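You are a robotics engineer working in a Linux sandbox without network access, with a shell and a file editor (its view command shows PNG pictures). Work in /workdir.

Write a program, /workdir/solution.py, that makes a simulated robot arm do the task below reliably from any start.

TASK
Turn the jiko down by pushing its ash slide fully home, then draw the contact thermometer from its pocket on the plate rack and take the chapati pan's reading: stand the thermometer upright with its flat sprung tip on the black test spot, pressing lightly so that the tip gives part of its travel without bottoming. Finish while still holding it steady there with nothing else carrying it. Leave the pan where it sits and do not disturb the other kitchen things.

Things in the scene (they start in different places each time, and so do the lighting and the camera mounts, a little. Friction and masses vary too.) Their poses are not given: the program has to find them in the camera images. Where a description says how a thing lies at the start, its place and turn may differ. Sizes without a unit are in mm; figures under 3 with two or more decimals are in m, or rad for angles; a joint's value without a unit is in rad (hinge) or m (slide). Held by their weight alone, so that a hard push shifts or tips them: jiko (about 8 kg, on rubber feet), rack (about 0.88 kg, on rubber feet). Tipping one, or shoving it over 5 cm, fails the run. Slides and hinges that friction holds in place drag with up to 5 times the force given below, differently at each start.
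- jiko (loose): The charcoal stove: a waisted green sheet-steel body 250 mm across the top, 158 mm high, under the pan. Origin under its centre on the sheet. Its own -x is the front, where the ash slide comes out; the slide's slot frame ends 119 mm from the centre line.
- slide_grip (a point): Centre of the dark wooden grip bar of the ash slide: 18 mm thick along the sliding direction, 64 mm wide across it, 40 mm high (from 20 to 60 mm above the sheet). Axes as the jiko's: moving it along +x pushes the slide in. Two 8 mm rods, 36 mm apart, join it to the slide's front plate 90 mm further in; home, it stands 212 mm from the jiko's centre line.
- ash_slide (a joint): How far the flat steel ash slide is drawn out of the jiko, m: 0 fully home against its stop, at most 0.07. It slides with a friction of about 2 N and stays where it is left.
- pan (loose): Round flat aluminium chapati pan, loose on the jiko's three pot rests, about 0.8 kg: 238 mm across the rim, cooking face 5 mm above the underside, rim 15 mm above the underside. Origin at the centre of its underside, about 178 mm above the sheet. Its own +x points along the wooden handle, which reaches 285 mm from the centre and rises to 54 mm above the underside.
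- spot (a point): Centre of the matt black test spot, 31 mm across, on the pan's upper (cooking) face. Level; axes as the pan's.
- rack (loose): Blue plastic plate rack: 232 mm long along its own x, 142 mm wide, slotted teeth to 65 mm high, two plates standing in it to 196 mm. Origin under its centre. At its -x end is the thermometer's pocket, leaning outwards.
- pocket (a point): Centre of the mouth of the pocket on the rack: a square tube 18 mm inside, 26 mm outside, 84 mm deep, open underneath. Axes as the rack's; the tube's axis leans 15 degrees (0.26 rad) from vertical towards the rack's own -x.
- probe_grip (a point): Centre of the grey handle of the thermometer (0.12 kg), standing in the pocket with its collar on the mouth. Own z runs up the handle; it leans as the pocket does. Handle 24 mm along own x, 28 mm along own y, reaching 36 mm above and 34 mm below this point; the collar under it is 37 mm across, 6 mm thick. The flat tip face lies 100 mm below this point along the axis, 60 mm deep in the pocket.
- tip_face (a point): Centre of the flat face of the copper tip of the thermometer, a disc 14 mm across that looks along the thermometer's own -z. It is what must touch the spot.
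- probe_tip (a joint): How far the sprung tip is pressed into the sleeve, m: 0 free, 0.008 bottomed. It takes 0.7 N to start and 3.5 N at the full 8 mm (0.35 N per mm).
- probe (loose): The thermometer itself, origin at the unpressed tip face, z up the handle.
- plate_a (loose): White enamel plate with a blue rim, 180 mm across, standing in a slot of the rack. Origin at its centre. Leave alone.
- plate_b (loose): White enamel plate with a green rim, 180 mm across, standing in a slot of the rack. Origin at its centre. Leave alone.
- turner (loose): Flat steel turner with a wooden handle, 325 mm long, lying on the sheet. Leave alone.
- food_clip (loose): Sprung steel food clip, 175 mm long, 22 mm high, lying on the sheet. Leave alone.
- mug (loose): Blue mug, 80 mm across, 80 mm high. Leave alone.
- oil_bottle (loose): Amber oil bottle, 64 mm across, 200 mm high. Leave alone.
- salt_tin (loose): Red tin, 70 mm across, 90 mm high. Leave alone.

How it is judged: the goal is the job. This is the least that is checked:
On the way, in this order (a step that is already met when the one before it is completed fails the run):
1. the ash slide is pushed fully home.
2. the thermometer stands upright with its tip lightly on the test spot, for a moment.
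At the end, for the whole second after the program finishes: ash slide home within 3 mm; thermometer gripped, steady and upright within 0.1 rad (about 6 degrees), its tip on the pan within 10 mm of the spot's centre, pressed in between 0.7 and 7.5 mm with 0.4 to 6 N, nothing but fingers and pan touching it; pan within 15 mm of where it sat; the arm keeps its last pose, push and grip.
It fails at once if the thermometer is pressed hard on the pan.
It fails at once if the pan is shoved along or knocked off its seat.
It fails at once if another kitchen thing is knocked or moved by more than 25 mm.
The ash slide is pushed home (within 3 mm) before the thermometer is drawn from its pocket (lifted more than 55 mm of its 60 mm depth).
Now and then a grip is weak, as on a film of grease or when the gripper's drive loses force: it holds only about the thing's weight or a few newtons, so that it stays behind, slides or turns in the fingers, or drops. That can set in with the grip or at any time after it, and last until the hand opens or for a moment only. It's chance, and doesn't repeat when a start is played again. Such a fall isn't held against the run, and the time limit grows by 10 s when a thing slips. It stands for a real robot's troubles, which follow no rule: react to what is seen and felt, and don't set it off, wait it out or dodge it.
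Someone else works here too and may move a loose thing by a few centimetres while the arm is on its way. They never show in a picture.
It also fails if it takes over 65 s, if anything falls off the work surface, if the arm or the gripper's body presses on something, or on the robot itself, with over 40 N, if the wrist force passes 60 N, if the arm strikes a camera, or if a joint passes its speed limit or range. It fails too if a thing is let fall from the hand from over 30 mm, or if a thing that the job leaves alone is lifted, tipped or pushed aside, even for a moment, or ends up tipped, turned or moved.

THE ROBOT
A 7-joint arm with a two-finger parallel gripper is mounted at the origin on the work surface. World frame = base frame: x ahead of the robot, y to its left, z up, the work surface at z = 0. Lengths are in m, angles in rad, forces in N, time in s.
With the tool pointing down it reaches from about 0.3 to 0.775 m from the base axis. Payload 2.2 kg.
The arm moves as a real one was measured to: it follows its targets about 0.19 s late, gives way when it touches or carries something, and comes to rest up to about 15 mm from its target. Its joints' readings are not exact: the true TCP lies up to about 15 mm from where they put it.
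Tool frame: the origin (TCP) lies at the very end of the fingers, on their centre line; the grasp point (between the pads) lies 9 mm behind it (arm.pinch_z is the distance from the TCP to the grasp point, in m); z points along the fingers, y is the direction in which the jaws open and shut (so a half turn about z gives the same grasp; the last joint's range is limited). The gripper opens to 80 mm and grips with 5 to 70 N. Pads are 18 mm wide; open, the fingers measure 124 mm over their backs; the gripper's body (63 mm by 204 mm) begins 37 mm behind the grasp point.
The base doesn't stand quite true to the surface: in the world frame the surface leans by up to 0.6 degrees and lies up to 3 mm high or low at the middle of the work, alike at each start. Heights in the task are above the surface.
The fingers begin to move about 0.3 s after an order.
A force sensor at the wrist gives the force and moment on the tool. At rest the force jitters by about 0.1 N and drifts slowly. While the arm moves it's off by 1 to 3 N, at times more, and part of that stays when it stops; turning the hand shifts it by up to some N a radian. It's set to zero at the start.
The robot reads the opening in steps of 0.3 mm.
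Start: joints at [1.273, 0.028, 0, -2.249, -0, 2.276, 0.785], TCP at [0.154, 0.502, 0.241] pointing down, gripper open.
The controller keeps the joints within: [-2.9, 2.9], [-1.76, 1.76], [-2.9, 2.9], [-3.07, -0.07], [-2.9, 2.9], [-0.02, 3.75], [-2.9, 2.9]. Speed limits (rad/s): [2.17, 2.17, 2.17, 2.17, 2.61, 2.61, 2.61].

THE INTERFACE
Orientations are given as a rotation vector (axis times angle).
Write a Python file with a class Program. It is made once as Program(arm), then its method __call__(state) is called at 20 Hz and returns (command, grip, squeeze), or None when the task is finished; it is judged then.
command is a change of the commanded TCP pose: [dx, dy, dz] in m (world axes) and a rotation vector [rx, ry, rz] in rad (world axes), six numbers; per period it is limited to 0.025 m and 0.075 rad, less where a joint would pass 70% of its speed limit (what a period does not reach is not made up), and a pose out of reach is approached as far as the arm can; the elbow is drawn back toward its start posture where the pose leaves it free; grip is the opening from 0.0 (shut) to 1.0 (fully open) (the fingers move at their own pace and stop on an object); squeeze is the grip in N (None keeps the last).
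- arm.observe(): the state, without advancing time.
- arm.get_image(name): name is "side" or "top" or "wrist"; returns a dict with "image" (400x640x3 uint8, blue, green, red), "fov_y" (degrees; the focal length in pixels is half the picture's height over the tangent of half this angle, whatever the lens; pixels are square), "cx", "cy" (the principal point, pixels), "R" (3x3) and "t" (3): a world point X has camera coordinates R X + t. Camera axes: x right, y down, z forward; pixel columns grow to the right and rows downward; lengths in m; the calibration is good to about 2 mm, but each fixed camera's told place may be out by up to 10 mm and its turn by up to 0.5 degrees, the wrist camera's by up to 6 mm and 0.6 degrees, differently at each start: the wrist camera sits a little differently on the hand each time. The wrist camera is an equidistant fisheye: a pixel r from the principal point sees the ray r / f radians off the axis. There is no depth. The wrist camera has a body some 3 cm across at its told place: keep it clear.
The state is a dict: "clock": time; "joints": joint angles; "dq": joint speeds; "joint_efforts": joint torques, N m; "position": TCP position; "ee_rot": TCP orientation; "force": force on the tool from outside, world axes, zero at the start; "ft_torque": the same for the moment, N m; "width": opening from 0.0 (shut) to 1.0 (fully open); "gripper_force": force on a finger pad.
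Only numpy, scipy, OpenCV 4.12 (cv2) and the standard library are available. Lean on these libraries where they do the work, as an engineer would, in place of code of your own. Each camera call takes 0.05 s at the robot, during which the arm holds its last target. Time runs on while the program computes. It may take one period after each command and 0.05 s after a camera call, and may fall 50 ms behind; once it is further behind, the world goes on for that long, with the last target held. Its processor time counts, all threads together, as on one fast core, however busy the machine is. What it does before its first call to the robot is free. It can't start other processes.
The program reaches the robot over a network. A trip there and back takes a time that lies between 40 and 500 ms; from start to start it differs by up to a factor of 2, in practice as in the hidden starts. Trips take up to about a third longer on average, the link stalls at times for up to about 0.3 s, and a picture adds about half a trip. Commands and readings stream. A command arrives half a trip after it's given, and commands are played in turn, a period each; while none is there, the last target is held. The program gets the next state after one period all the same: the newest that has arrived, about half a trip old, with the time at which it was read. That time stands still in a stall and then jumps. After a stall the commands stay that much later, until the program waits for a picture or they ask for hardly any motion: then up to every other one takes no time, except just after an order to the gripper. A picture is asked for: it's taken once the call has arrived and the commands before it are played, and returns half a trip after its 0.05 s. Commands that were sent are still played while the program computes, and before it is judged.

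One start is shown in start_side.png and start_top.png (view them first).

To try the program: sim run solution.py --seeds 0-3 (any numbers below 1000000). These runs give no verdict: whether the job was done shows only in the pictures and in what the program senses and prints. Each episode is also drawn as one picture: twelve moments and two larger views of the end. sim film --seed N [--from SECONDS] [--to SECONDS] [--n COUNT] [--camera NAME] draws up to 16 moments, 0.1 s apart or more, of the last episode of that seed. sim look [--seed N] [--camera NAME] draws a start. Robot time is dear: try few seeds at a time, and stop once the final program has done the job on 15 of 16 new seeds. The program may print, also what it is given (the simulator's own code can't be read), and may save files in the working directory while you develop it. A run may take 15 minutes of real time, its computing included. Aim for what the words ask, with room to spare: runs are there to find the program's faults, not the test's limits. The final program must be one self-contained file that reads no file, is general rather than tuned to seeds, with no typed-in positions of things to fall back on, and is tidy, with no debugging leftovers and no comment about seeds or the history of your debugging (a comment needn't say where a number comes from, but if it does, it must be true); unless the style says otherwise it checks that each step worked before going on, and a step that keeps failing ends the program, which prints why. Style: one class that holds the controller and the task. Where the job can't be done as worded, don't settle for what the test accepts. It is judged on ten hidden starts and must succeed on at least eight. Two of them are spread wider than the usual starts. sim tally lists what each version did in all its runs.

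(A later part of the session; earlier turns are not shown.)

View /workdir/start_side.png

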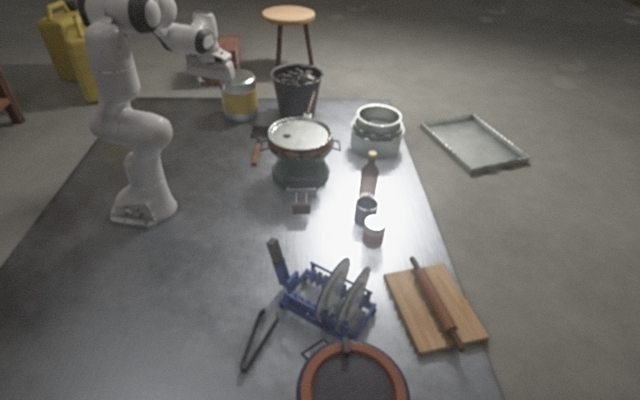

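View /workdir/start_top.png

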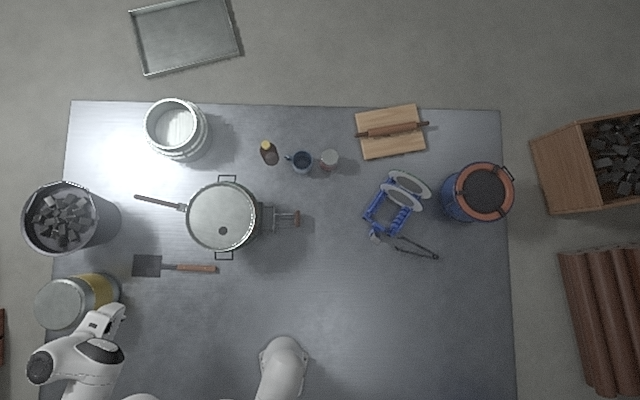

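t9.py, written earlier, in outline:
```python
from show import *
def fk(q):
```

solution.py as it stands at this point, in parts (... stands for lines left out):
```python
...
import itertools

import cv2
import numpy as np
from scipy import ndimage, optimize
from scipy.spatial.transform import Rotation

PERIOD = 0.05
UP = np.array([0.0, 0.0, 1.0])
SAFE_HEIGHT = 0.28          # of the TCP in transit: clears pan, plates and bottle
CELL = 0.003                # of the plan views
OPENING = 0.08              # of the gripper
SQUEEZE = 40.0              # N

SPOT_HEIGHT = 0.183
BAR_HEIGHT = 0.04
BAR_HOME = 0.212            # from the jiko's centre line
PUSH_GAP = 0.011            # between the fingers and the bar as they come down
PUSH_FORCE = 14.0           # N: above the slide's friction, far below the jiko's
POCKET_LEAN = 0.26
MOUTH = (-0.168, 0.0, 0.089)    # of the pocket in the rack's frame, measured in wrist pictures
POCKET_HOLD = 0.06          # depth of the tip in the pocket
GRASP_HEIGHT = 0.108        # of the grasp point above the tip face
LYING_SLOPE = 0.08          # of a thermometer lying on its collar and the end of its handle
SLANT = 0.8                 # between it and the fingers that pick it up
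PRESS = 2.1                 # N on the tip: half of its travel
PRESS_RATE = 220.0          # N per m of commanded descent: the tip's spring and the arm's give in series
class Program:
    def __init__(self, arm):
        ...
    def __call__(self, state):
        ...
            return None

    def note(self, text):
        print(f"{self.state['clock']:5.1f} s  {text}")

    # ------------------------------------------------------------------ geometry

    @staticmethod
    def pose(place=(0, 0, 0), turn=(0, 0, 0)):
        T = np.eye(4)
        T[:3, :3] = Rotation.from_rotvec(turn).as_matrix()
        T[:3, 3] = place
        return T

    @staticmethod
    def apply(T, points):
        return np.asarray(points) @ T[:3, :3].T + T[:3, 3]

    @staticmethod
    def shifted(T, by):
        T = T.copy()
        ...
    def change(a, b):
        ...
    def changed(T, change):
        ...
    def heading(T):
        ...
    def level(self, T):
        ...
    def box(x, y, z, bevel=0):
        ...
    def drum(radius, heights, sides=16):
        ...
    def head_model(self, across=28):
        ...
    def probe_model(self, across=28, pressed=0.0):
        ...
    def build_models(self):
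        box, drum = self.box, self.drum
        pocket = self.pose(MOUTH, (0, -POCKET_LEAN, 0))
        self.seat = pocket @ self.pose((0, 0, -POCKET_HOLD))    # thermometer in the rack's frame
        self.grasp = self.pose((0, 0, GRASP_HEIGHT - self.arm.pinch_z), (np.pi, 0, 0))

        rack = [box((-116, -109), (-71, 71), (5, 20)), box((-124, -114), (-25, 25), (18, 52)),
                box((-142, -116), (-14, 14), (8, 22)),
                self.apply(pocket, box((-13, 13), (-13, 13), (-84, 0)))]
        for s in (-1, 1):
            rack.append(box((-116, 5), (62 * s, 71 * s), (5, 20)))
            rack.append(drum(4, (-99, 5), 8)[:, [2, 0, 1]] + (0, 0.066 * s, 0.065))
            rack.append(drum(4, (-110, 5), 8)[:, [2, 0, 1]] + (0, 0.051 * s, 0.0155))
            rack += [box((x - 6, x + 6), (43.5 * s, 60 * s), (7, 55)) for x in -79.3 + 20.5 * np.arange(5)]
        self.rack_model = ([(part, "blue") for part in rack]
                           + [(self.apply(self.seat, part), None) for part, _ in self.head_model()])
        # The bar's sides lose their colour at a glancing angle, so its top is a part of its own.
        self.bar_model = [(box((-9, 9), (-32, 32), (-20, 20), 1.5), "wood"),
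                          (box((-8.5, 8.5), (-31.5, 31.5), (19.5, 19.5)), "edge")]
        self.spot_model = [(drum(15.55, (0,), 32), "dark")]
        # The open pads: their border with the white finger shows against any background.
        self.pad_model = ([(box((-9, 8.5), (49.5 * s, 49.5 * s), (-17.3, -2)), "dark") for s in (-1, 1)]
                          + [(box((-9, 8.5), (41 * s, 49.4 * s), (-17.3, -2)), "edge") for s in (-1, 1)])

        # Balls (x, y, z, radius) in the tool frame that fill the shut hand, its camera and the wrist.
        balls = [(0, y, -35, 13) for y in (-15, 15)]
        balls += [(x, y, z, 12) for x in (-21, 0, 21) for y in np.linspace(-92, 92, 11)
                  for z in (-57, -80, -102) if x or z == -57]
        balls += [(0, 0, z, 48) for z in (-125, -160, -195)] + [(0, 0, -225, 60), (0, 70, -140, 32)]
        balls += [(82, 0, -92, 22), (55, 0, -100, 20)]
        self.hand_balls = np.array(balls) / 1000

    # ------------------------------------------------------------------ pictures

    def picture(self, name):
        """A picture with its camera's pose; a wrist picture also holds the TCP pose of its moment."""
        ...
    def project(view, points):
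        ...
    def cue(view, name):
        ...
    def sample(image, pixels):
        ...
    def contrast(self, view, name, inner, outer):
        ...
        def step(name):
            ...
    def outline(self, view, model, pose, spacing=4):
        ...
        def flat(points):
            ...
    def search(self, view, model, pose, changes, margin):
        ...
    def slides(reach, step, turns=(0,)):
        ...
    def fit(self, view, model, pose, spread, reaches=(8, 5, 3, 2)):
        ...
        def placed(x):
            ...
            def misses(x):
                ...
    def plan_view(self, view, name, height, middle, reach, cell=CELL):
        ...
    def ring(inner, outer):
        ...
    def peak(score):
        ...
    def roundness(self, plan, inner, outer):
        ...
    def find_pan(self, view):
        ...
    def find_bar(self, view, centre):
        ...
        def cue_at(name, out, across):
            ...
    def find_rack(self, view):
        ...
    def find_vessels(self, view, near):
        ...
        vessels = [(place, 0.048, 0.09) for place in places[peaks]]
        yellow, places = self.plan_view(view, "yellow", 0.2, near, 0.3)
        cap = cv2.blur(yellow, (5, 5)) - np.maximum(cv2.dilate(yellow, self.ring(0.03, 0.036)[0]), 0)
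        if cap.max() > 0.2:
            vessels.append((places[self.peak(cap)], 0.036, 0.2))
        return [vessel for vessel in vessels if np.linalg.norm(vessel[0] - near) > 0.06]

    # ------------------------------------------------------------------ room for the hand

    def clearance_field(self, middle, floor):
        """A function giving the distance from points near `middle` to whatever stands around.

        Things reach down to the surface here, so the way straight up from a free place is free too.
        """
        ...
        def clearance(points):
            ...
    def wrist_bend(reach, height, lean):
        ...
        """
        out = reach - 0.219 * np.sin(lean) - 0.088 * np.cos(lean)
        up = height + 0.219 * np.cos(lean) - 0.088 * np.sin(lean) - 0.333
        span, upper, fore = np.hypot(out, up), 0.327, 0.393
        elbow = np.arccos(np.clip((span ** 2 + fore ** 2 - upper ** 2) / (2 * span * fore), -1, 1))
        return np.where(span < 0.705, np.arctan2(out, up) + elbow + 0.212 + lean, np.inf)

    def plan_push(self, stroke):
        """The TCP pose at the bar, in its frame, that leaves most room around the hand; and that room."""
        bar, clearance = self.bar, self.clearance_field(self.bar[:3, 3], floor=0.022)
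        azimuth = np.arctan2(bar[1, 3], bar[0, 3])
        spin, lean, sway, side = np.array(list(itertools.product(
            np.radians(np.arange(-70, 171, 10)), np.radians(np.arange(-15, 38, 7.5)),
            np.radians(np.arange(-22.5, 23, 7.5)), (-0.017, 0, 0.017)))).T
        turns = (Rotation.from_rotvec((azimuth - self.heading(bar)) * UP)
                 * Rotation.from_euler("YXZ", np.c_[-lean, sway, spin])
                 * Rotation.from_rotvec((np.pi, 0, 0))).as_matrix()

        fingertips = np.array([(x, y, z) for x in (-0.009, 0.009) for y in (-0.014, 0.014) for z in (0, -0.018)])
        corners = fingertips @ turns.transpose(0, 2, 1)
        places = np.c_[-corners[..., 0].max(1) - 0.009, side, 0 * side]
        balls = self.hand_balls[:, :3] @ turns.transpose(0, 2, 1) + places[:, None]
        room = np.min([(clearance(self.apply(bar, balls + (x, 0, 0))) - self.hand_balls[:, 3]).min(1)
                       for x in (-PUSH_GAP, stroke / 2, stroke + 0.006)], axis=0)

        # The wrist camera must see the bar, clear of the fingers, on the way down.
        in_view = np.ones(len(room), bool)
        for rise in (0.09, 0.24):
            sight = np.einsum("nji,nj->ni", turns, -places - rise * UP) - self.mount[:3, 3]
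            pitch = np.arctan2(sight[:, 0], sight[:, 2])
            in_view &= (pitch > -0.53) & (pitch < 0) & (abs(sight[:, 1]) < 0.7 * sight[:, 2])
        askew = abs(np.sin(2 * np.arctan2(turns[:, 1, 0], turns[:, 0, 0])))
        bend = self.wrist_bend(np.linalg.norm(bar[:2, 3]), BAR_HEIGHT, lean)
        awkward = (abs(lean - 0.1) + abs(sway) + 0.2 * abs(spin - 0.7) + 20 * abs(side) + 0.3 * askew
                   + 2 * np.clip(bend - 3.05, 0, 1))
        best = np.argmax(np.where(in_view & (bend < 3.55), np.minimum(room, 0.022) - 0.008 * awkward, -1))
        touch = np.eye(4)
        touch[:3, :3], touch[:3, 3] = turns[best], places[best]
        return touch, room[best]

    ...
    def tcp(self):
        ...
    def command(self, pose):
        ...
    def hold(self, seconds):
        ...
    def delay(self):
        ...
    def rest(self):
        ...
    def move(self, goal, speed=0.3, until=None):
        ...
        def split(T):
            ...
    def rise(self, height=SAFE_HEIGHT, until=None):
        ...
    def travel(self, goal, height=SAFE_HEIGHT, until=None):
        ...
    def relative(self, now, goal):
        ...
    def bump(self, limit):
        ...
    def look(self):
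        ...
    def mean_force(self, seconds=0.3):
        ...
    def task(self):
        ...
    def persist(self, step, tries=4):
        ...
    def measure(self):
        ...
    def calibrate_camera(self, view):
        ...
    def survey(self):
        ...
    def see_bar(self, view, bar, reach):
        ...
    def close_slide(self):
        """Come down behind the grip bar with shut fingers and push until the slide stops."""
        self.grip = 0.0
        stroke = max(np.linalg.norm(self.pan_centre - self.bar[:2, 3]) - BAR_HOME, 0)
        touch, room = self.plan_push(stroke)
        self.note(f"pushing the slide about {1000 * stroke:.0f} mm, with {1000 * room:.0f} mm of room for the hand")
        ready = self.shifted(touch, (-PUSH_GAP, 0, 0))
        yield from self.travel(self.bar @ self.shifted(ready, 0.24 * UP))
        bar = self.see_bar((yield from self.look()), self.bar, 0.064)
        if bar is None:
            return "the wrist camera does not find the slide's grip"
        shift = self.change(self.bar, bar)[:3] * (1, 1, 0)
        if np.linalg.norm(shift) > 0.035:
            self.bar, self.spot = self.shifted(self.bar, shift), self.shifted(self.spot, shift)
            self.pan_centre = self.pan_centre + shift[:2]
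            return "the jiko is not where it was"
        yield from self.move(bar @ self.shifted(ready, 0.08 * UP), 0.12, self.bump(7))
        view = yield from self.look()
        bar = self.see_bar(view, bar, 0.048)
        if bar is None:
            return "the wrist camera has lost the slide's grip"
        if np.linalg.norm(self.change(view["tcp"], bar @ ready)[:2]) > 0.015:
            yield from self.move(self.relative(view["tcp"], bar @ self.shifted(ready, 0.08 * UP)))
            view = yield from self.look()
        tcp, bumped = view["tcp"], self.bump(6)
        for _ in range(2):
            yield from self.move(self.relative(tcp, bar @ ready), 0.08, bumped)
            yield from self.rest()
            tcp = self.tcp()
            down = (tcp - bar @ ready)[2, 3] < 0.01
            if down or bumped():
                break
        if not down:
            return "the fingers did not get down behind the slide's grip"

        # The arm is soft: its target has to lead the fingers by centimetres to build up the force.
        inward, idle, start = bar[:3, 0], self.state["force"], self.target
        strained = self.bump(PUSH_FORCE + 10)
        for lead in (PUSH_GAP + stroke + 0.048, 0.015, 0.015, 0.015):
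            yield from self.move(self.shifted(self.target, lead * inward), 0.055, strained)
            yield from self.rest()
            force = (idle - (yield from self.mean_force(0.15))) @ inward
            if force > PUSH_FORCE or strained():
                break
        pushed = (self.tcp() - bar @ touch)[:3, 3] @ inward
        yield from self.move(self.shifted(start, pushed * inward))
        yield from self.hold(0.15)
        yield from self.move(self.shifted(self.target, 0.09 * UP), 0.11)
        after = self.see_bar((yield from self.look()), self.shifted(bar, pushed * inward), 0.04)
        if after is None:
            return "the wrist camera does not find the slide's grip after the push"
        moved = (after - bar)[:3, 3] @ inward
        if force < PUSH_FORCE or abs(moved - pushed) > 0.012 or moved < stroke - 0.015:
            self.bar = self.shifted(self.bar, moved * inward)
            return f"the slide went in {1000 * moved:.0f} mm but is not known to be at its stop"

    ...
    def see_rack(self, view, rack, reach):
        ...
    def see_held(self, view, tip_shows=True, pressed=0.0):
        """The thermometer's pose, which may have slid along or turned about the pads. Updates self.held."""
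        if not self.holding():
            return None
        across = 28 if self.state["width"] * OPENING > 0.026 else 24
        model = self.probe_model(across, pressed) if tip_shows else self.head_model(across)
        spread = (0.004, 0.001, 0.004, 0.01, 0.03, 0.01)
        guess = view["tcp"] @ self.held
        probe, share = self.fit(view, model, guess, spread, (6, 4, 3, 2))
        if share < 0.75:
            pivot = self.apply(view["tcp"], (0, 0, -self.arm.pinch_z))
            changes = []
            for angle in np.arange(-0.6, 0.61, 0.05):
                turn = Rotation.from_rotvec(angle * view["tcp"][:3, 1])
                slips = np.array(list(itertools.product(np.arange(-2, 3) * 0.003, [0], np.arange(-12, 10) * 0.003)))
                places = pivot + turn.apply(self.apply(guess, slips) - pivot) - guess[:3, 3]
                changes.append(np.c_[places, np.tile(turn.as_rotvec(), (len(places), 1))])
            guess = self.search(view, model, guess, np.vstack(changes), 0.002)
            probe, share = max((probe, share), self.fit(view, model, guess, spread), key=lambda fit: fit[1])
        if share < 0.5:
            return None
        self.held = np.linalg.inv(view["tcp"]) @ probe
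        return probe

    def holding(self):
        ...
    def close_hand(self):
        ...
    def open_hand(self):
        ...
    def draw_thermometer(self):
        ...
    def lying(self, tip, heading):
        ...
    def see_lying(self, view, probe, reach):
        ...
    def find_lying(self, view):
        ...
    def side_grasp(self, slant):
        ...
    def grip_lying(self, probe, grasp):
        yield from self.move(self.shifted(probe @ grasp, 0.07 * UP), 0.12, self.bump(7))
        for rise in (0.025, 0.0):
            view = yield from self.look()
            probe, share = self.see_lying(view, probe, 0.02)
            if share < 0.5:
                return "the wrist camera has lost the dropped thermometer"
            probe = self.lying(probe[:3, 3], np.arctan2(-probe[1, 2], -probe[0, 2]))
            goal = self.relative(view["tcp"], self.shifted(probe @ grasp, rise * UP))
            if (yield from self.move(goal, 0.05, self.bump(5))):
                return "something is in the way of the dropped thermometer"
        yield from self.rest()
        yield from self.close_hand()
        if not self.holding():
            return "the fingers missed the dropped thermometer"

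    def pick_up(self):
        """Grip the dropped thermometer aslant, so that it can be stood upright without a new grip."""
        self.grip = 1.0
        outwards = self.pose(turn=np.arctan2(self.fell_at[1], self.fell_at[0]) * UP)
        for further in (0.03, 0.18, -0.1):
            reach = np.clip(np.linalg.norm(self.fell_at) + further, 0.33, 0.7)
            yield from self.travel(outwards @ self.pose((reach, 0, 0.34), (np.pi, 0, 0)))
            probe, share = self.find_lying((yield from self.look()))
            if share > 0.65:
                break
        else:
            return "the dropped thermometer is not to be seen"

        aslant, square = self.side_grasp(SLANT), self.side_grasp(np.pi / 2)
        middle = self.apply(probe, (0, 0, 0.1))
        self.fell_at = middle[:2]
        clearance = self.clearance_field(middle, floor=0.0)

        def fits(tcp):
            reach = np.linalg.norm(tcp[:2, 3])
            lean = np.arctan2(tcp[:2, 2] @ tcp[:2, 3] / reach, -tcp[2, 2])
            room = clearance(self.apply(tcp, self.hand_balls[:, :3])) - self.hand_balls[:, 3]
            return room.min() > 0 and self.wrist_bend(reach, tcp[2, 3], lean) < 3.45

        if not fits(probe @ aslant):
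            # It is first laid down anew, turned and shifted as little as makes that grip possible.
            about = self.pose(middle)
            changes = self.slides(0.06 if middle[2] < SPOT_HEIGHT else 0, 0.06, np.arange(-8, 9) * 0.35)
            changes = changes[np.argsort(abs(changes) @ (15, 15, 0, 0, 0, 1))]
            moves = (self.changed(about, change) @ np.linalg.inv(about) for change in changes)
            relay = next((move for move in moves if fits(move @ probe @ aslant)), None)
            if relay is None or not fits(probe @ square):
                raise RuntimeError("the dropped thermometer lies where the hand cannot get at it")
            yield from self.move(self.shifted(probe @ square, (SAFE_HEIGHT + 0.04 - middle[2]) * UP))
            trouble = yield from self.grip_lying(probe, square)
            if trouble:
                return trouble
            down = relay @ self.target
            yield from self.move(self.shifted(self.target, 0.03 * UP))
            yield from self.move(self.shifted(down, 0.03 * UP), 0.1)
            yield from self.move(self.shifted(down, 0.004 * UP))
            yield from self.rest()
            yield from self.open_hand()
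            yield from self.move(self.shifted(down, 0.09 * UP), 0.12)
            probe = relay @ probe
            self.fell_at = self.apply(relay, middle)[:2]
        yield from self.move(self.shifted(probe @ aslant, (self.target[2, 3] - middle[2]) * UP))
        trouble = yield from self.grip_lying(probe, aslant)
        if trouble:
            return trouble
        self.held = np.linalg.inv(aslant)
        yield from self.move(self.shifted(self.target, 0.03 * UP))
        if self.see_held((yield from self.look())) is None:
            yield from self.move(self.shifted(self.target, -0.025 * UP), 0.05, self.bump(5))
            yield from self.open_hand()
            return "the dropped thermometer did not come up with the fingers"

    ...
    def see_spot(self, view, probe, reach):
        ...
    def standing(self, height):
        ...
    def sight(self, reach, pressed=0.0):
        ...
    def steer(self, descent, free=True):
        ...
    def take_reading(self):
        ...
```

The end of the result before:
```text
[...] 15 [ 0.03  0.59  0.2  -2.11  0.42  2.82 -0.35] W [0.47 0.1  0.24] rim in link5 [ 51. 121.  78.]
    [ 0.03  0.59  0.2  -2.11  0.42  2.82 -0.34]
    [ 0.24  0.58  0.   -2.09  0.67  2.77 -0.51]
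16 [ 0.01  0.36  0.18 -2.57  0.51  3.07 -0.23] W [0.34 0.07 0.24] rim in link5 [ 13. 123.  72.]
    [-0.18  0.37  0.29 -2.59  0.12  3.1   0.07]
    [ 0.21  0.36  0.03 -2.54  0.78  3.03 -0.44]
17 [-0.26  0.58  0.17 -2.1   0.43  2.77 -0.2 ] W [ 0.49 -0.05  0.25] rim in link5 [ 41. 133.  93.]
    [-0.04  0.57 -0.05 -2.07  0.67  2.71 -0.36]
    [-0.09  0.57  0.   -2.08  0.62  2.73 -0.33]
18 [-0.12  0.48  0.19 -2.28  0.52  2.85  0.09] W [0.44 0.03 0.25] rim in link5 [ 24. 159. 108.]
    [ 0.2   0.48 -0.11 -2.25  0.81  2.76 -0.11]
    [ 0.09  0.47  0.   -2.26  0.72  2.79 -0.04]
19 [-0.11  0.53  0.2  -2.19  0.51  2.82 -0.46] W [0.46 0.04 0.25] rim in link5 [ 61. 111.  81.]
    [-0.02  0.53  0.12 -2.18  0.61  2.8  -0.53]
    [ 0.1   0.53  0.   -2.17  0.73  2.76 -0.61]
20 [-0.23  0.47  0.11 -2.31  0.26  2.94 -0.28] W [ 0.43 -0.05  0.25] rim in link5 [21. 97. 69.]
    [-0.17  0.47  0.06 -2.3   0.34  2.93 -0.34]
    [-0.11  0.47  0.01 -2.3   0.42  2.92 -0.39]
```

```bash
cd /workdir && cp dbg.py dbg_old.py && python3 - <<'E'
s=open('dbg.py').read()
a=s.index("    @staticmethod\n    def wrist_bend");b=s.index("    def plan_push")
s=s[:a]+'''    def posture(self, tcps):
        """For TCP poses: the centres of the balls that fill hand and forearm, and the angle of joint 6.

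        The arm's spare freedom is taken to be used as the controller does: the elbow stays near the
        arm's plane and the forearm is rolled little. Past pi the wrist flips; out of reach is infinite.
        """
        def unit(vectors):
            return vectors / np.linalg.norm(vectors, axis=-1, keepdims=True)

        tool = tcps[:, None, :3, 2]
        hub = tcps[:, None, :3, 3] - 0.219 * tool
        ahead = unit(np.cross(tool, np.cross(UP, hub)))
        swing = np.linspace(-1.2, 1.2, 25)[:, None]
        offset = np.cos(swing) * ahead + np.sin(swing) * np.cross(ahead, tool)
        wrist, hinge = hub - 0.088 * offset, np.cross(offset, tool)
        out, up, upper, fore = np.hypot(wrist[..., 0], wrist[..., 1]), wrist[..., 2] - 0.333, 0.327, 0.393
        span, radial = np.hypot(out, up), unit(wrist * (1, 1, 0))
        elbow = np.arccos(np.clip((span ** 2 + fore ** 2 - upper ** 2) / (2 * span * fore), -1, 1))
        pitch = (np.arctan2(out, up) + elbow + 0.212)[..., None]
        forearm = np.sin(pitch) * radial + np.cos(pitch) * UP
        strain = KK * (forearm * hinge).sum(-1) ** 2 - (np.cross(UP, radial) * hinge).sum(-1)
        best = np.arange(len(tcps)), strain.argmin(1)
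        bend = np.pi - np.arctan2((forearm * offset).sum(-1), (forearm * tool).sum(-1))
        axes = np.stack([np.cross(hinge, forearm)[best], hinge[best], forearm[best]], axis=1)
        hand = self.hand_balls[:, :3] @ tcps[:, :3, :3].transpose(0, 2, 1) + tcps[:, None, :3, 3]
        balls = np.hstack([hand, self.forearm_balls[:, :3] @ axes + wrist[best][:, None]])
        return balls, np.where(span < 0.705, bend, np.inf)[best]

    def room(self, clearance, balls):
        radii = np.r_[self.hand_balls[:, 3], self.forearm_balls[:, 3]]
        return (clearance(balls) - radii).min(-1)

'''+s[b:]
s=s.replace('''        self.hand_balls = np.array(balls) / 1000
''','''        self.hand_balls = np.array(balls) / 1000
        # The same for the forearm, which bulges to the left: origin at joint 6, y along its axis, z onwards.
        balls = [(0, -5, 0, 58), (0, 50, 0, 58), (0, 85, -70, 48), (0, 70, -140, 52), (0, 15, -220, 62)]
        balls += [(32 * np.cos(a), 95, 32 * np.sin(a), 25) for a in np.arange(8) * np.pi / 4]
        self.forearm_balls = np.array(balls) / 1000
''')
s=s.replace("PERIOD = 0.05\n","PERIOD = 0.05\nKK = 10\n")
open('dbg.py','w').write(s)
E
cat > t10.py <<'E'
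from t9 import *
import dbg
D=[]
for n in range(21):
    log,views,fits=load(n)
    if n==1: continue
    F=np.array([np.linalg.norm(s['force']) for s,_,_ in log]);t=np.array([s['clock'] for s,_,_ in log])
    s=log[F[t<19].argmax()][0];fr=fk(s['joints']);T=P.pose(s['position'],s['ee_rot'])
    D.append((T,P.apply(fr[4],P.forearm_balls[:,:3]),s['joints'][5]))
for k in (2,4,7,10,15,25):
    dbg.KK=k
    b,bend=P.posture(np.array([d[0] for d in D]))
    e=b[:,-8:].mean(1)-np.array([d[1][-8:].mean(0) for d in D])
    print(k,(np.linalg.norm(e,axis=1)*1e3).round(),'\n  z',(e[:,2]*1e3).round(),'\n  y',(e[:,1]*1e3).round(),abs(bend-[d[2] for d in D]).max())
E
python3 t10.py; cat t6.py t4.py
```

```text
2 [21.  4. 37. 40. 16. 71. 14. 47.  8. 27.  6. 34. 17. 62. 23. 55. 22. 32. 32. 16.] 
  z [ -5.  -1. -10. -11.  -4. -20.  -4. -12.  -1.  -8.   1.  -8.  -5. -12.  -6. -10.  -5.  -7.  -7.  -3.] 
  y [ -1.  -2.  -3.  -0.  -9.  -9.  -8. -24.  -4.  -6.  -4.  27.  -9. -16. -13. -32.  -6. -12. -13.  -7.] 0.06327346794179345
4 [ 8.  4. 11. 14. 16. 33. 14. 34.  8. 14.  6. 21. 17. 62. 10. 42.  9. 19. 19. 16.] 
  z [ -2.  -1.  -3.  -4.  -4.  -8.  -4.  -9.  -1.  -4.   1.  -5.  -5. -12.  -3.  -8.  -2.  -4.  -4.  -3.] 
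  y [ -0.  -2.   0.   1.  -9.   1.  -8. -16.  -4.  -2.  -4.  17.  -9. -16.  -5. -23.  -2.  -6.  -7.  -7.] 0.05223111347896037
7 [ 5.  4.  2.  2.  3.  8. 14. 34.  8.  1.  6.  8.  4. 49.  3. 42.  4.  6.  6.  4.] 
  z [ 1. -1.  0. -1. -1. -2. -4. -9. -1. -1.  1. -2. -1. -9.  0. -8.  1. -1. -1. -1.] 
  y [ -0.  -2.  -0.   0.  -2.   1.  -8. -16.  -4.  -0.  -4.   7.  -2. -10.   1. -23.   1.  -2.  -2.  -1.] 0.07496627114232535
10 [ 5.  4.  2.  2.  3.  8. 14. 21.  8. 12. 19.  5.  4. 49.  3. 42.  4.  6.  7.  4.] 
  z [ 1. -1.  0. -1. -1. -2. -4. -6. -1.  3.  4.  1. -1. -9.  0. -8.  1. -1.  1. -1.] 
  y [ -0.  -2.  -0.   0.  -2.   1.  -8.  -9.  -4.   1. -14.  -4.  -2. -10.   1. -23.   1.  -2.   2.  -1.] 0.080813553351335
15 [ 5.  4.  2. 11.  3.  5. 14. 21. 21. 12. 19.  5.  9. 49. 16. 29.  4.  7.  7.  4.] 
  z [ 1. -1.  0.  2. -1.  1. -4. -6. -3.  3.  4.  1.  2. -9.  3. -5.  1.  1.  1. -1.] 
  y [ -0.  -2.  -0.  -2.  -2.  -1.  -8.  -9. -11.   1. -14.  -4.   4. -10.   7. -15.   1.   2.   2.  -1.] 0.08880214928320918
25 [18.  4. 15. 11.  9.  5. 14.  8. 21. 12. 19. 18.  9. 24. 16.  4. 17.  7.  7.  9.] 
  z [ 4. -1.  3.  2.  2.  1. -4. -2. -3.  3.  4.  4.  2. -5.  3. -1.  3.  1.  1.  2.] 
  y [ -1.  -2.  -1.  -2.   4.  -1.  -8.  -3. -11.   1. -14. -16.   4.  -3.   7.  -1.   2.   2.   2.   3.] 0.08880214928320918
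exec(open('t4.py').read().split('for s in')[0])
R=[]
for s in range(70):
    a.d={'top':dict(D['top'],image=cv2.imread(f'L/top_{s}.png'))}
    for _ in P.survey():pass
    T,room=P.plan_push(np.linalg.norm(P.pan_centre-P.bar[:2,3])-.212);R.append(round(room*1e3))
    if room<.016:print(s,R[-1],P.qp,len(P.vessels))
print(R)
from u import *
import time,solution
D=pickle.load(open('d/start_0.pkl','rb'))
class A:
    pinch_z=.0088
    def get_image(s,n): return s.d[n]
    def observe(s): return D['st']
a=A();a.d=D;P=solution.Program(a);P.state=D['st'];P.picture('wrist');out=[]
for s in range(70):
    a.d={'top':dict(D['top'],image=cv2.imread(f'L/top_{s}.png'))};t=time.process_time()
    v=P.picture('top');c,sp=P.find_pan(v);P.pan_centre=c;bar=P.find_bar(v,c);rk=P.find_rack(v)
    if bar is None: print(s,'nobar',P.q);continue
    bt=P.find_bottle(v,bar[:2,3]);t1=time.process_time();T,room=P.plan_push(bar,rk,bt)
    print(s,'a%4.0f'%(np.degrees(P.heading(bar))-90),np.array(P.q),'bot %.2f'%P.qb,bt,'room %.0f'%(room*1e3),P.qp,'%.2f %.2f'%(t1-t,time.process_time()-t1))
```

```bash
cd /workdir && python3 - <<'E'
s=open('dbg.py').read()
s=s.replace("KK = 10\n","").replace("strain = KK *","strain = 8 *")
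s=s.replace('''        balls = self.hand_balls[:, :3] @ turns.transpose(0, 2, 1) + places[:, None]
        room = np.min([(clearance(self.apply(bar, balls + (x, 0, 0))) - self.hand_balls[:, 3]).min(1)
                       for x in (-PUSH_GAP, stroke / 2, stroke + 0.006)], axis=0)
''','''        touches = np.tile(np.eye(4), (len(turns), 1, 1))
        touches[:, :3, :3], touches[:, :3, 3] = turns, places
        balls, bend = self.posture(self.shifted(bar, stroke * bar[:3, 0]) @ touches)
        room = np.min([self.room(clearance, balls + x * bar[:3, 0])
                       for x in (-PUSH_GAP - stroke, -stroke / 2, 0.006)], axis=0)
''')
s=s.replace('''        bend = self.wrist_bend(np.linalg.norm(bar[:2, 3]), BAR_HEIGHT, lean)
''','')
s=s.replace('''        touch = np.eye(4)
        touch[:3, :3], touch[:3, 3] = turns[best], places[best]
        return touch, room[best]''','''        return touches[best], room[best]''')
s=s.replace("that leaves most room around the hand; and that room","that leaves most room around the arm; and that room")
s=s.replace("mm of room for the hand","mm of room for the arm").replace("-- room for the hand","-- room for the arm")
s=s.replace('''            reach = np.linalg.norm(tcp[:2, 3])
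            lean = np.arctan2(tcp[:2, 2] @ tcp[:2, 3] / reach, -tcp[2, 2])
            room = clearance(self.apply(tcp, self.hand_balls[:, :3])) - self.hand_balls[:, 3]
            return room.min() > 0 and self.wrist_bend(reach, tcp[2, 3], lean) < 3.45
''','''            balls, bend = self.posture(tcp[None])
            return self.room(clearance, balls)[0] > 0 and bend[0] < 3.45 and np.hypot(*tcp[:2, 3]) > 0.33
''')
open('dbg.py','w').write(s)
E
cat > t6.py <<'E'
exec(open('t4.py').read().split('for s in')[0].replace('import time,solution','import time,dbg as solution'))
np.set_printoptions(precision=1,suppress=True)
R=[];LAY=[]
for s in range(70):
    a.d={'top':dict(D['top'],image=cv2.imread(f'L/top_{s}.png'))}
    for _ in P.survey():pass
    LAY.append((P.pan_centre,P.spot,P.bar,P.rack,P.vessels))
    t=time.process_time()
    st=np.linalg.norm(P.pan_centre-P.bar[:2,3])-.212
    T,room=P.plan_push(st);R.append(round(room*1e3));t=time.process_time()-t
    cl=P.clearance_field(P.bar[:3,3],.022);b,bend=P.posture((P.shifted(P.bar,st*P.bar[:3,0])@T)[None])
    r=cl(b[0])-np.r_[P.hand_balls[:,3],P.forearm_balls[:,3]]
    print(s,R[-1],P.qp[0],P.qp[1],'forearm %.0f bend %.2f t %.2f'%(r[-13:].min()*1e3,bend[0],t))
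print(sorted(R));pickle.dump(LAY,open('d/lay.pkl','wb'))
E
python3 t6.py
cat > t11.py <<'E'
from t9 import *
for n in range(21):
    log,views,fits=load(n)
    if n==1: continue
    F=np.array([np.linalg.norm(s['force']) for s,_,_ in log]);t=np.array([s['clock'] for s,_,_ in log])
    v=[v for v in views if not v['fisheye']][0];v['cues']={}
    c=P.find_pan(v)[0];best=[]
    for s,_,_ in log:
        b=P.apply(fk(s['joints'])[4],P.forearm_balls[:,:3])
        d=np.hypot(np.maximum(np.linalg.norm(b[:,:2]-c,axis=1)-.12,0),np.maximum(b[:,2]-.193,0))-P.forearm_balls[:,3]
        best.append(d.min())
    print(n,'%.0f at %.1f'%(min(best)*1e3,t[np.argmin(best)]))
E
python3 t11.py
```

```text
0 21 [20.   7.5 22.5] 0.0 forearm 60 bend 2.51 t 0.22
1 22 [70.   7.5 15. ] 0.0 forearm 34 bend 2.75 t 0.19
2 24 [40.   7.5 15. ] 0.0 forearm 42 bend 2.71 t 0.17
3 25 [30.   7.5 15. ] 0.0 forearm 51 bend 2.66 t 0.19
4 6 [110.    7.5   0. ] 0.0 forearm 37 bend 2.76 t 0.18
5 22 [30.  15.   7.5] 0.0 forearm 59 bend 2.97 t 0.19
6 10 [40.  0.  0.] 0.0 forearm 31 bend 2.80 t 0.18
7 24 [110.    7.5   0. ] 0.017 forearm 63 bend 2.93 t 0.19
8 24 [40.   7.5 15. ] 0.0 forearm 47 bend 2.78 t 0.18
9 7 [60.  -7.5  0. ] 0.0 forearm 21 bend 2.49 t 0.19
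10 21 [40.   7.5  7.5] 0.0 forearm 34 bend 2.71 t 0.17
11 25 [30.   7.5 15. ] 0.0 forearm 49 bend 2.86 t 0.17
12 22 [40.   7.5 15. ] 0.0 forearm 40 bend 2.70 t 0.18
13 23 [140.    7.5  15. ] 0.017 forearm 40 bend 2.65 t 0.18
14 23 [-40.    7.5   7.5] 0.0 forearm 40 bend 3.02 t 0.19
15 21 [20.   7.5  7.5] 0.0 forearm 62 bend 2.87 t 0.17
16 25 [50.   7.5 15. ] 0.0 forearm 40 bend 2.78 t 0.19
17 24 [20.   7.5 22.5] 0.0 forearm 63 bend 2.61 t 0.19
18 22 [110.   15.    7.5] 0.0 forearm 41 bend 3.02 t 0.19
19 24 [30.  15.   7.5] 0.0 forearm 70 bend 3.01 t 0.18
20 22 [-10.  15.  15.] 0.0 forearm 54 bend 2.94 t 0.18
21 21 [10.   7.5 22.5] 0.0 forearm 69 bend 2.55 t 0.18
22 23 [30.   0.  22.5] 0.017 forearm 65 bend 2.36 t 0.18
23 22 [-20.  15.  15.] 0.0 forearm 63 bend 2.94 t 0.18
24 25 [20.  15.   7.5] 0.0 forearm 64 bend 2.96 t 0.18
25 25 [30.   7.5 15. ] 0.0 forearm 50 bend 2.86 t 0.18
26 22 [120.    7.5  22.5] 0.0 forearm 50 bend 2.63 t 0.18
27 25 [20.   7.5 15. ] 0.0 forearm 58 bend 2.79 t 0.19
28 20 [110.   15.    7.5] 0.017 forearm 32 bend 2.86 t 0.18
29 23 [10.   7.5 15. ] 0.0 forearm 61 bend 2.76 t 0.18
30 21 [40.   7.5  7.5] 0.0 forearm 38 bend 2.95 t 0.18
31 23 [90. 15. 15.] 0.017 forearm 42 bend 2.82 t 0.18
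32 23 [100.   15.    7.5] 0.0 forearm 62 bend 3.06 t 0.18
33 22 [30.   7.5 22.5] 0.0 forearm 60 bend 2.52 t 0.18
34 22 [30.   7.5 15. ] 0.0 forearm 50 bend 2.86 t 0.18
35 25 [40.   7.5 15. ] 0.0 forearm 44 bend 2.76 t 0.19
36 23 [10.   7.5 15. ] 0.0 forearm 64 bend 2.85 t 0.19
37 22 [20.   7.5 15. ] 0.0 forearm 60 bend 2.81 t 0.18
38 11 [110.    7.5   7.5] 0.017 forearm 24 bend 2.93 t 0.17
39 26 [30.   7.5 15. ] 0.0 forearm 50 bend 2.81 t 0.17
40 21 [30.   7.5  7.5] 0.0 forearm 48 bend 2.88 t 0.18
41 25 [120.  15.   0.] 0.0 forearm 46 bend 2.97 t 0.18
42 19 [140.   22.5   7.5] 0.017 forearm 24 bend 3.01 t 0.18
43 23 [-20.    7.5  15. ] 0.017 forearm 33 bend 2.59 t 0.18
44 24 [20.   7.5 22.5] 0.0 forearm 64 bend 2.60 t 0.18
45 -5 [ 60.   0. -15.] -0.017 forearm 20 bend 2.70 t 0.18
46 -11 [110.    7.5  -7.5] 0.0 forearm 8 bend 2.63 t 0.18
47 17 [90. 15.  0.] 0.017 forearm 76 bend 3.10 t 0.18
48 22 [40.   7.5 15. ] 0.017 forearm 42 bend 2.63 t 0.16
49 19 [120.    7.5   0. ] 0.017 forearm 45 bend 2.99 t 0.17
50 23 [20.   7.5 22.5] 0.017 forearm 58 bend 2.48 t 0.18
51 24 [20.   7.5 15. ] 0.0 forearm 55 bend 2.77 t 0.17
52 24 [30.   7.5 15. ] 0.0 forearm 54 bend 2.76 t 0.17
53 25 [100.  15.   0.] 0.0 forearm 83 bend 3.09 t 0.21
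54 21 [10.   7.5 22.5] 0.017 forearm 59 bend 2.47 t 0.19
55 24 [-40.    7.5  15. ] 0.0 forearm 37 bend 2.63 t 0.18
56 25 [120.  15.   0.] 0.0 forearm 41 bend 2.93 t 0.17
57 22 [20.   7.5 22.5] 0.0 forearm 61 bend 2.64 t 0.18
58 23 [40.   7.5 15. ] 0.0 forearm 42 bend 2.82 t 0.17
59 22 [20.   7.5 15. ] 0.0 forearm 54 bend 2.82 t 0.18
60 23 [50.   7.5 15. ] 0.0 forearm 37 bend 2.74 t 0.18
61 22 [20.   0.  22.5] 0.0 forearm 64 bend 2.42 t 0.19
62 25 [40.   7.5 15. ] 0.0 forearm 44 bend 2.84 t 0.19
63 25 [20.   7.5 15. ] 0.0 forearm 58 bend 2.82 t 0.19
64 23 [20.   7.5 22.5] 0.0 forearm 66 bend 2.70 t 0.19
65 25 [40.   7.5 15. ] 0.0 forearm 46 bend 2.71 t 0.18
66 23 [20.   7.5 22.5] 0.0 forearm 67 bend 2.72 t 0.18
67 21 [10.   7.5 22.5] 0.0 forearm 65 bend 2.56 t 0.19
68 23 [30.   7.5 15. ] 0.0 forearm 54 bend 2.77 t 0.25
69 22 [80. 15. 15.] 0.0 forearm 40 bend 2.86 t 0.20
[-11, -5, 6, 7, 10, 11, 17, 19, 19, 20, 21, 21, 21, 21, 21, 21, 21, 21, 22, 22, 22, 22, 22, 22, 22, 22, 22, 22, 22, 22, 22, 22, 22, 23, 23, 23, 23, 23, 23, 23, 23, 23, 23, 23, 23, 23, 23, 24, 24, 24, 24, 24, 24, 24, 24, 24, 25, 25, 25, 25, 25, 25, 25, 25, 25, 25, 25, 25, 25, 26]
0 57 at 12.3
2 36 at 9.7
3 60 at 10.2
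4 53 at 11.9
5 48 at 9.6
6 51 at 11.0
7 63 at 9.4
8 7 at 10.4
9 -9 at 10.9
10 52 at 12.3
11 -11 at 10.3
12 28 at 11.0
13 17 at 11.1
14 21 at 11.2
15 40 at 10.8
16 22 at 10.4
17 54 at 11.2
18 74 at 11.6
19 41 at 11.7
20 13 at 13.0
```

```bash
cd /workdir && python3 - <<'E'
s=open('dbg.py').read()
def rep(a,b):
    global s
    assert s.count(a)==1,a
    s=s.replace(a,b)
rep("def fits(tcp):","def fits(tcp, nearest=0.35):")
rep("np.hypot(*tcp[:2, 3]) > 0.33","np.hypot(*tcp[:2, 3]) > nearest")
rep("not fits(probe @ square)","not fits(probe @ square, 0.28)")
rep("(0.03, 0.18, -0.1)","(0.03, -0.12, 0.18)")
rep("+ further, 0.33, 0.7)","+ further, 0.31, 0.7)")
rep('''        if share < 0.5:
            return None
        self.held =''','''        if share < 0.55:
            return None
        self.held =''')
open('dbg.py','w').write(s)
E
grep -v '#D$' dbg.py > solution.py; awk 'length>120' solution.py; cp dev.py dev2.py; echo >> dev2.py; sim run dev2.py --seeds 9,45,46 | grep -vE 'rack \[|camera \[|spot \[|held|lying'; sim tally | tail -3
```

```text
seed 9: ran (36.27 s, 0.8 s of it while the program computed)
  peaks (forces smoothed over 0.04 s; joint_speed as a share of its limit): {'wrist_N': 17.94, 'joint_speed': 0.57}
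  printed:
      0.4 s  plan (array([60. , -7.5,  0. ]), np.float64(0.0)) room 0.011 stroke 0.054 bar [ 560.8  -122.11   40.  ] 1.868
      0.4 s  pushing the slide about 54 mm, with 11 mm of room for the arm
      4.7 s  bar [ 548.91 -142.26   39.73] 1.840 0.95
      6.8 s  bar [ 547.81 -136.61   39.96] 1.842 0.96
      9.0 s  ready [-2.37  0.46  0.45  8.05 -2.68 15.52]
     11.5 s  pushed 0.0517 force 18.1 [  5.82 -17.15  -0.96]
     13.6 s  bar [536.43 -87.88  39.51] 1.842 0.97
     13.6 s  moved 0.0500
     13.6 s  ash slide home
     19.0 s  probe [  0.16  -0.55  -0.48 -15.49  -7.48  -4.18] 0.88
     20.2 s  at grasp [ 2.84  4.89 -1.57] 0.87
     21.2 s  at grasp [ 0.42  0.05 -2.24] 0.85
     24.6 s  thermometer in hand
     27.7 s  offset [ 5.29  9.86 35.89] tilt 0.024
     30.0 s  offset [ 0.62 -0.66 14.41] tilt 0.005
     33.9 s  force 1.73
     34.6 s  offset [ 0.72  0.36 -1.87] tilt 0.007
     34.9 s  holding the reading: tip 0.8 mm from the spot's centre, tilt 0.007 rad, pressed with 1.7 N
    d/run_022_11184.pkl wait 0.19
seed 45: ran (35.54 s, 0.85 s of it while the program computed)
  peaks (forces smoothed over 0.04 s; joint_speed as a share of its limit): {'wrist_N': 15.53, 'joint_speed': 0.38}
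  printed:
      0.6 s  plan (array([ 60.,   0., -15.]), np.float64(-0.017)) room -0.005 stroke 0.039 bar [ 433.37 -124.44   40.  ] 1.344
      0.6 s  pushing the slide about 39 mm, with -5 mm of room for the arm
      4.8 s  bar [ 428.3  -130.55   39.51] 1.360 0.93
      6.8 s  bar [ 424.92 -123.73   37.81] 1.374 0.90
      8.2 s  ready [-2.29 -0.45  1.47  1.87 -1.48 -2.27]
     10.4 s  pushed 0.0459 force 15.6 [ -3.99 -15.27   3.45]
     12.7 s  bar [436.88 -76.42  38.71] 1.373 0.85
     12.7 s  moved 0.0487
     12.7 s  ash slide home
     18.0 s  probe [-0.3  -0.2  -1.57 -2.96 -1.65  2.13] 0.93
     19.3 s  at grasp [-0.16  3.6  -0.89] 0.95
     20.1 s  at grasp [ 0.92  2.73 -1.12] 0.92
     23.5 s  thermometer in hand
     26.2 s  offset [ 3.32 -2.52 35.39] tilt 0.012
     28.8 s  offset [ 0.44  1.36 15.38] tilt 0.014
     32.4 s  force 1.59
     33.2 s  force 2.17
     33.9 s  offset [ 0.11 -0.67 -0.33] tilt 0.004
     34.2 s  holding the reading: tip 0.7 mm from the spot's centre, tilt 0.004 rad, pressed with 2.3 N
    d/run_021_11181.pkl wait 0.19
seed 46: ran (36.8 s, 0.87 s of it while the program computed)
  peaks (forces smoothed over 0.04 s; joint_speed as a share of its limit): {'wrist_N': 17.34, 'joint_speed': 0.52}
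  printed:
      0.5 s  plan (array([130. ,  15. ,  -7.5]), np.float64(0.017)) room -0.007 stroke 0.033 bar [ 636.23 -135.35   40.  ] 1.518
      0.5 s  pushing the slide about 33 mm, with -7 mm of room for the arm
      4.9 s  bar [ 634.97 -143.96   39.84] 1.494 0.92
      7.2 s  bar [ 638.89 -138.46   40.09] 1.511 0.93
      8.6 s  ready [-1.88  0.93  2.11  1.93  0.52 -2.89]
     10.7 s  pushed 0.0438 force 12.3 [ -0.56 -12.21  -1.28]
     11.5 s  pushed 0.0442 force 17.5 [ -0.97 -17.52  -1.27]
     13.6 s  bar [641.91 -96.69  40.16] 1.513 0.91
     13.6 s  moved 0.0419
     13.6 s  ash slide home
     19.8 s  probe [ -1.05   0.56  -3.98  -4.55 -16.26 -15.86] 0.89
     21.1 s  at grasp [ 1.86  2.61 -3.16] 0.94
     24.5 s  thermometer in hand
     27.2 s  offset [-6.42  9.31 32.54] tilt 0.025
     30.4 s  offset [ 1.24 -2.91 12.18] tilt 0.011
     34.5 s  force 2.25
     35.1 s  offset [-0.2  -0.17 -1.5 ] tilt 0.008
     35.4 s  holding the reading: tip 0.3 mm from the spot's centre, tilt 0.008 rad, pressed with 2.2 N
    d/run_023_11180.pkl wait 0.19
seed 9 drawn, picture: /workdir/pics/film_30_9.png
seed 45 drawn, picture: /workdir/pics/film_30_45.png
seed 46 drawn, picture: /workdir/pics/film_30_46.png
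3 run
version 5, inj.py: 7 runs, on seeds 3,15-18; peak wrist force 30 N, highest fall 192 mm, largest shift of a thing to be left alone 6 mm
version 6, dev2.py: 3 runs, on seeds 9,45-46; peak wrist force 18 N, highest fall 0 mm, largest shift of a thing to be left alone 0 mm
The program as it stands hasn't run.
```

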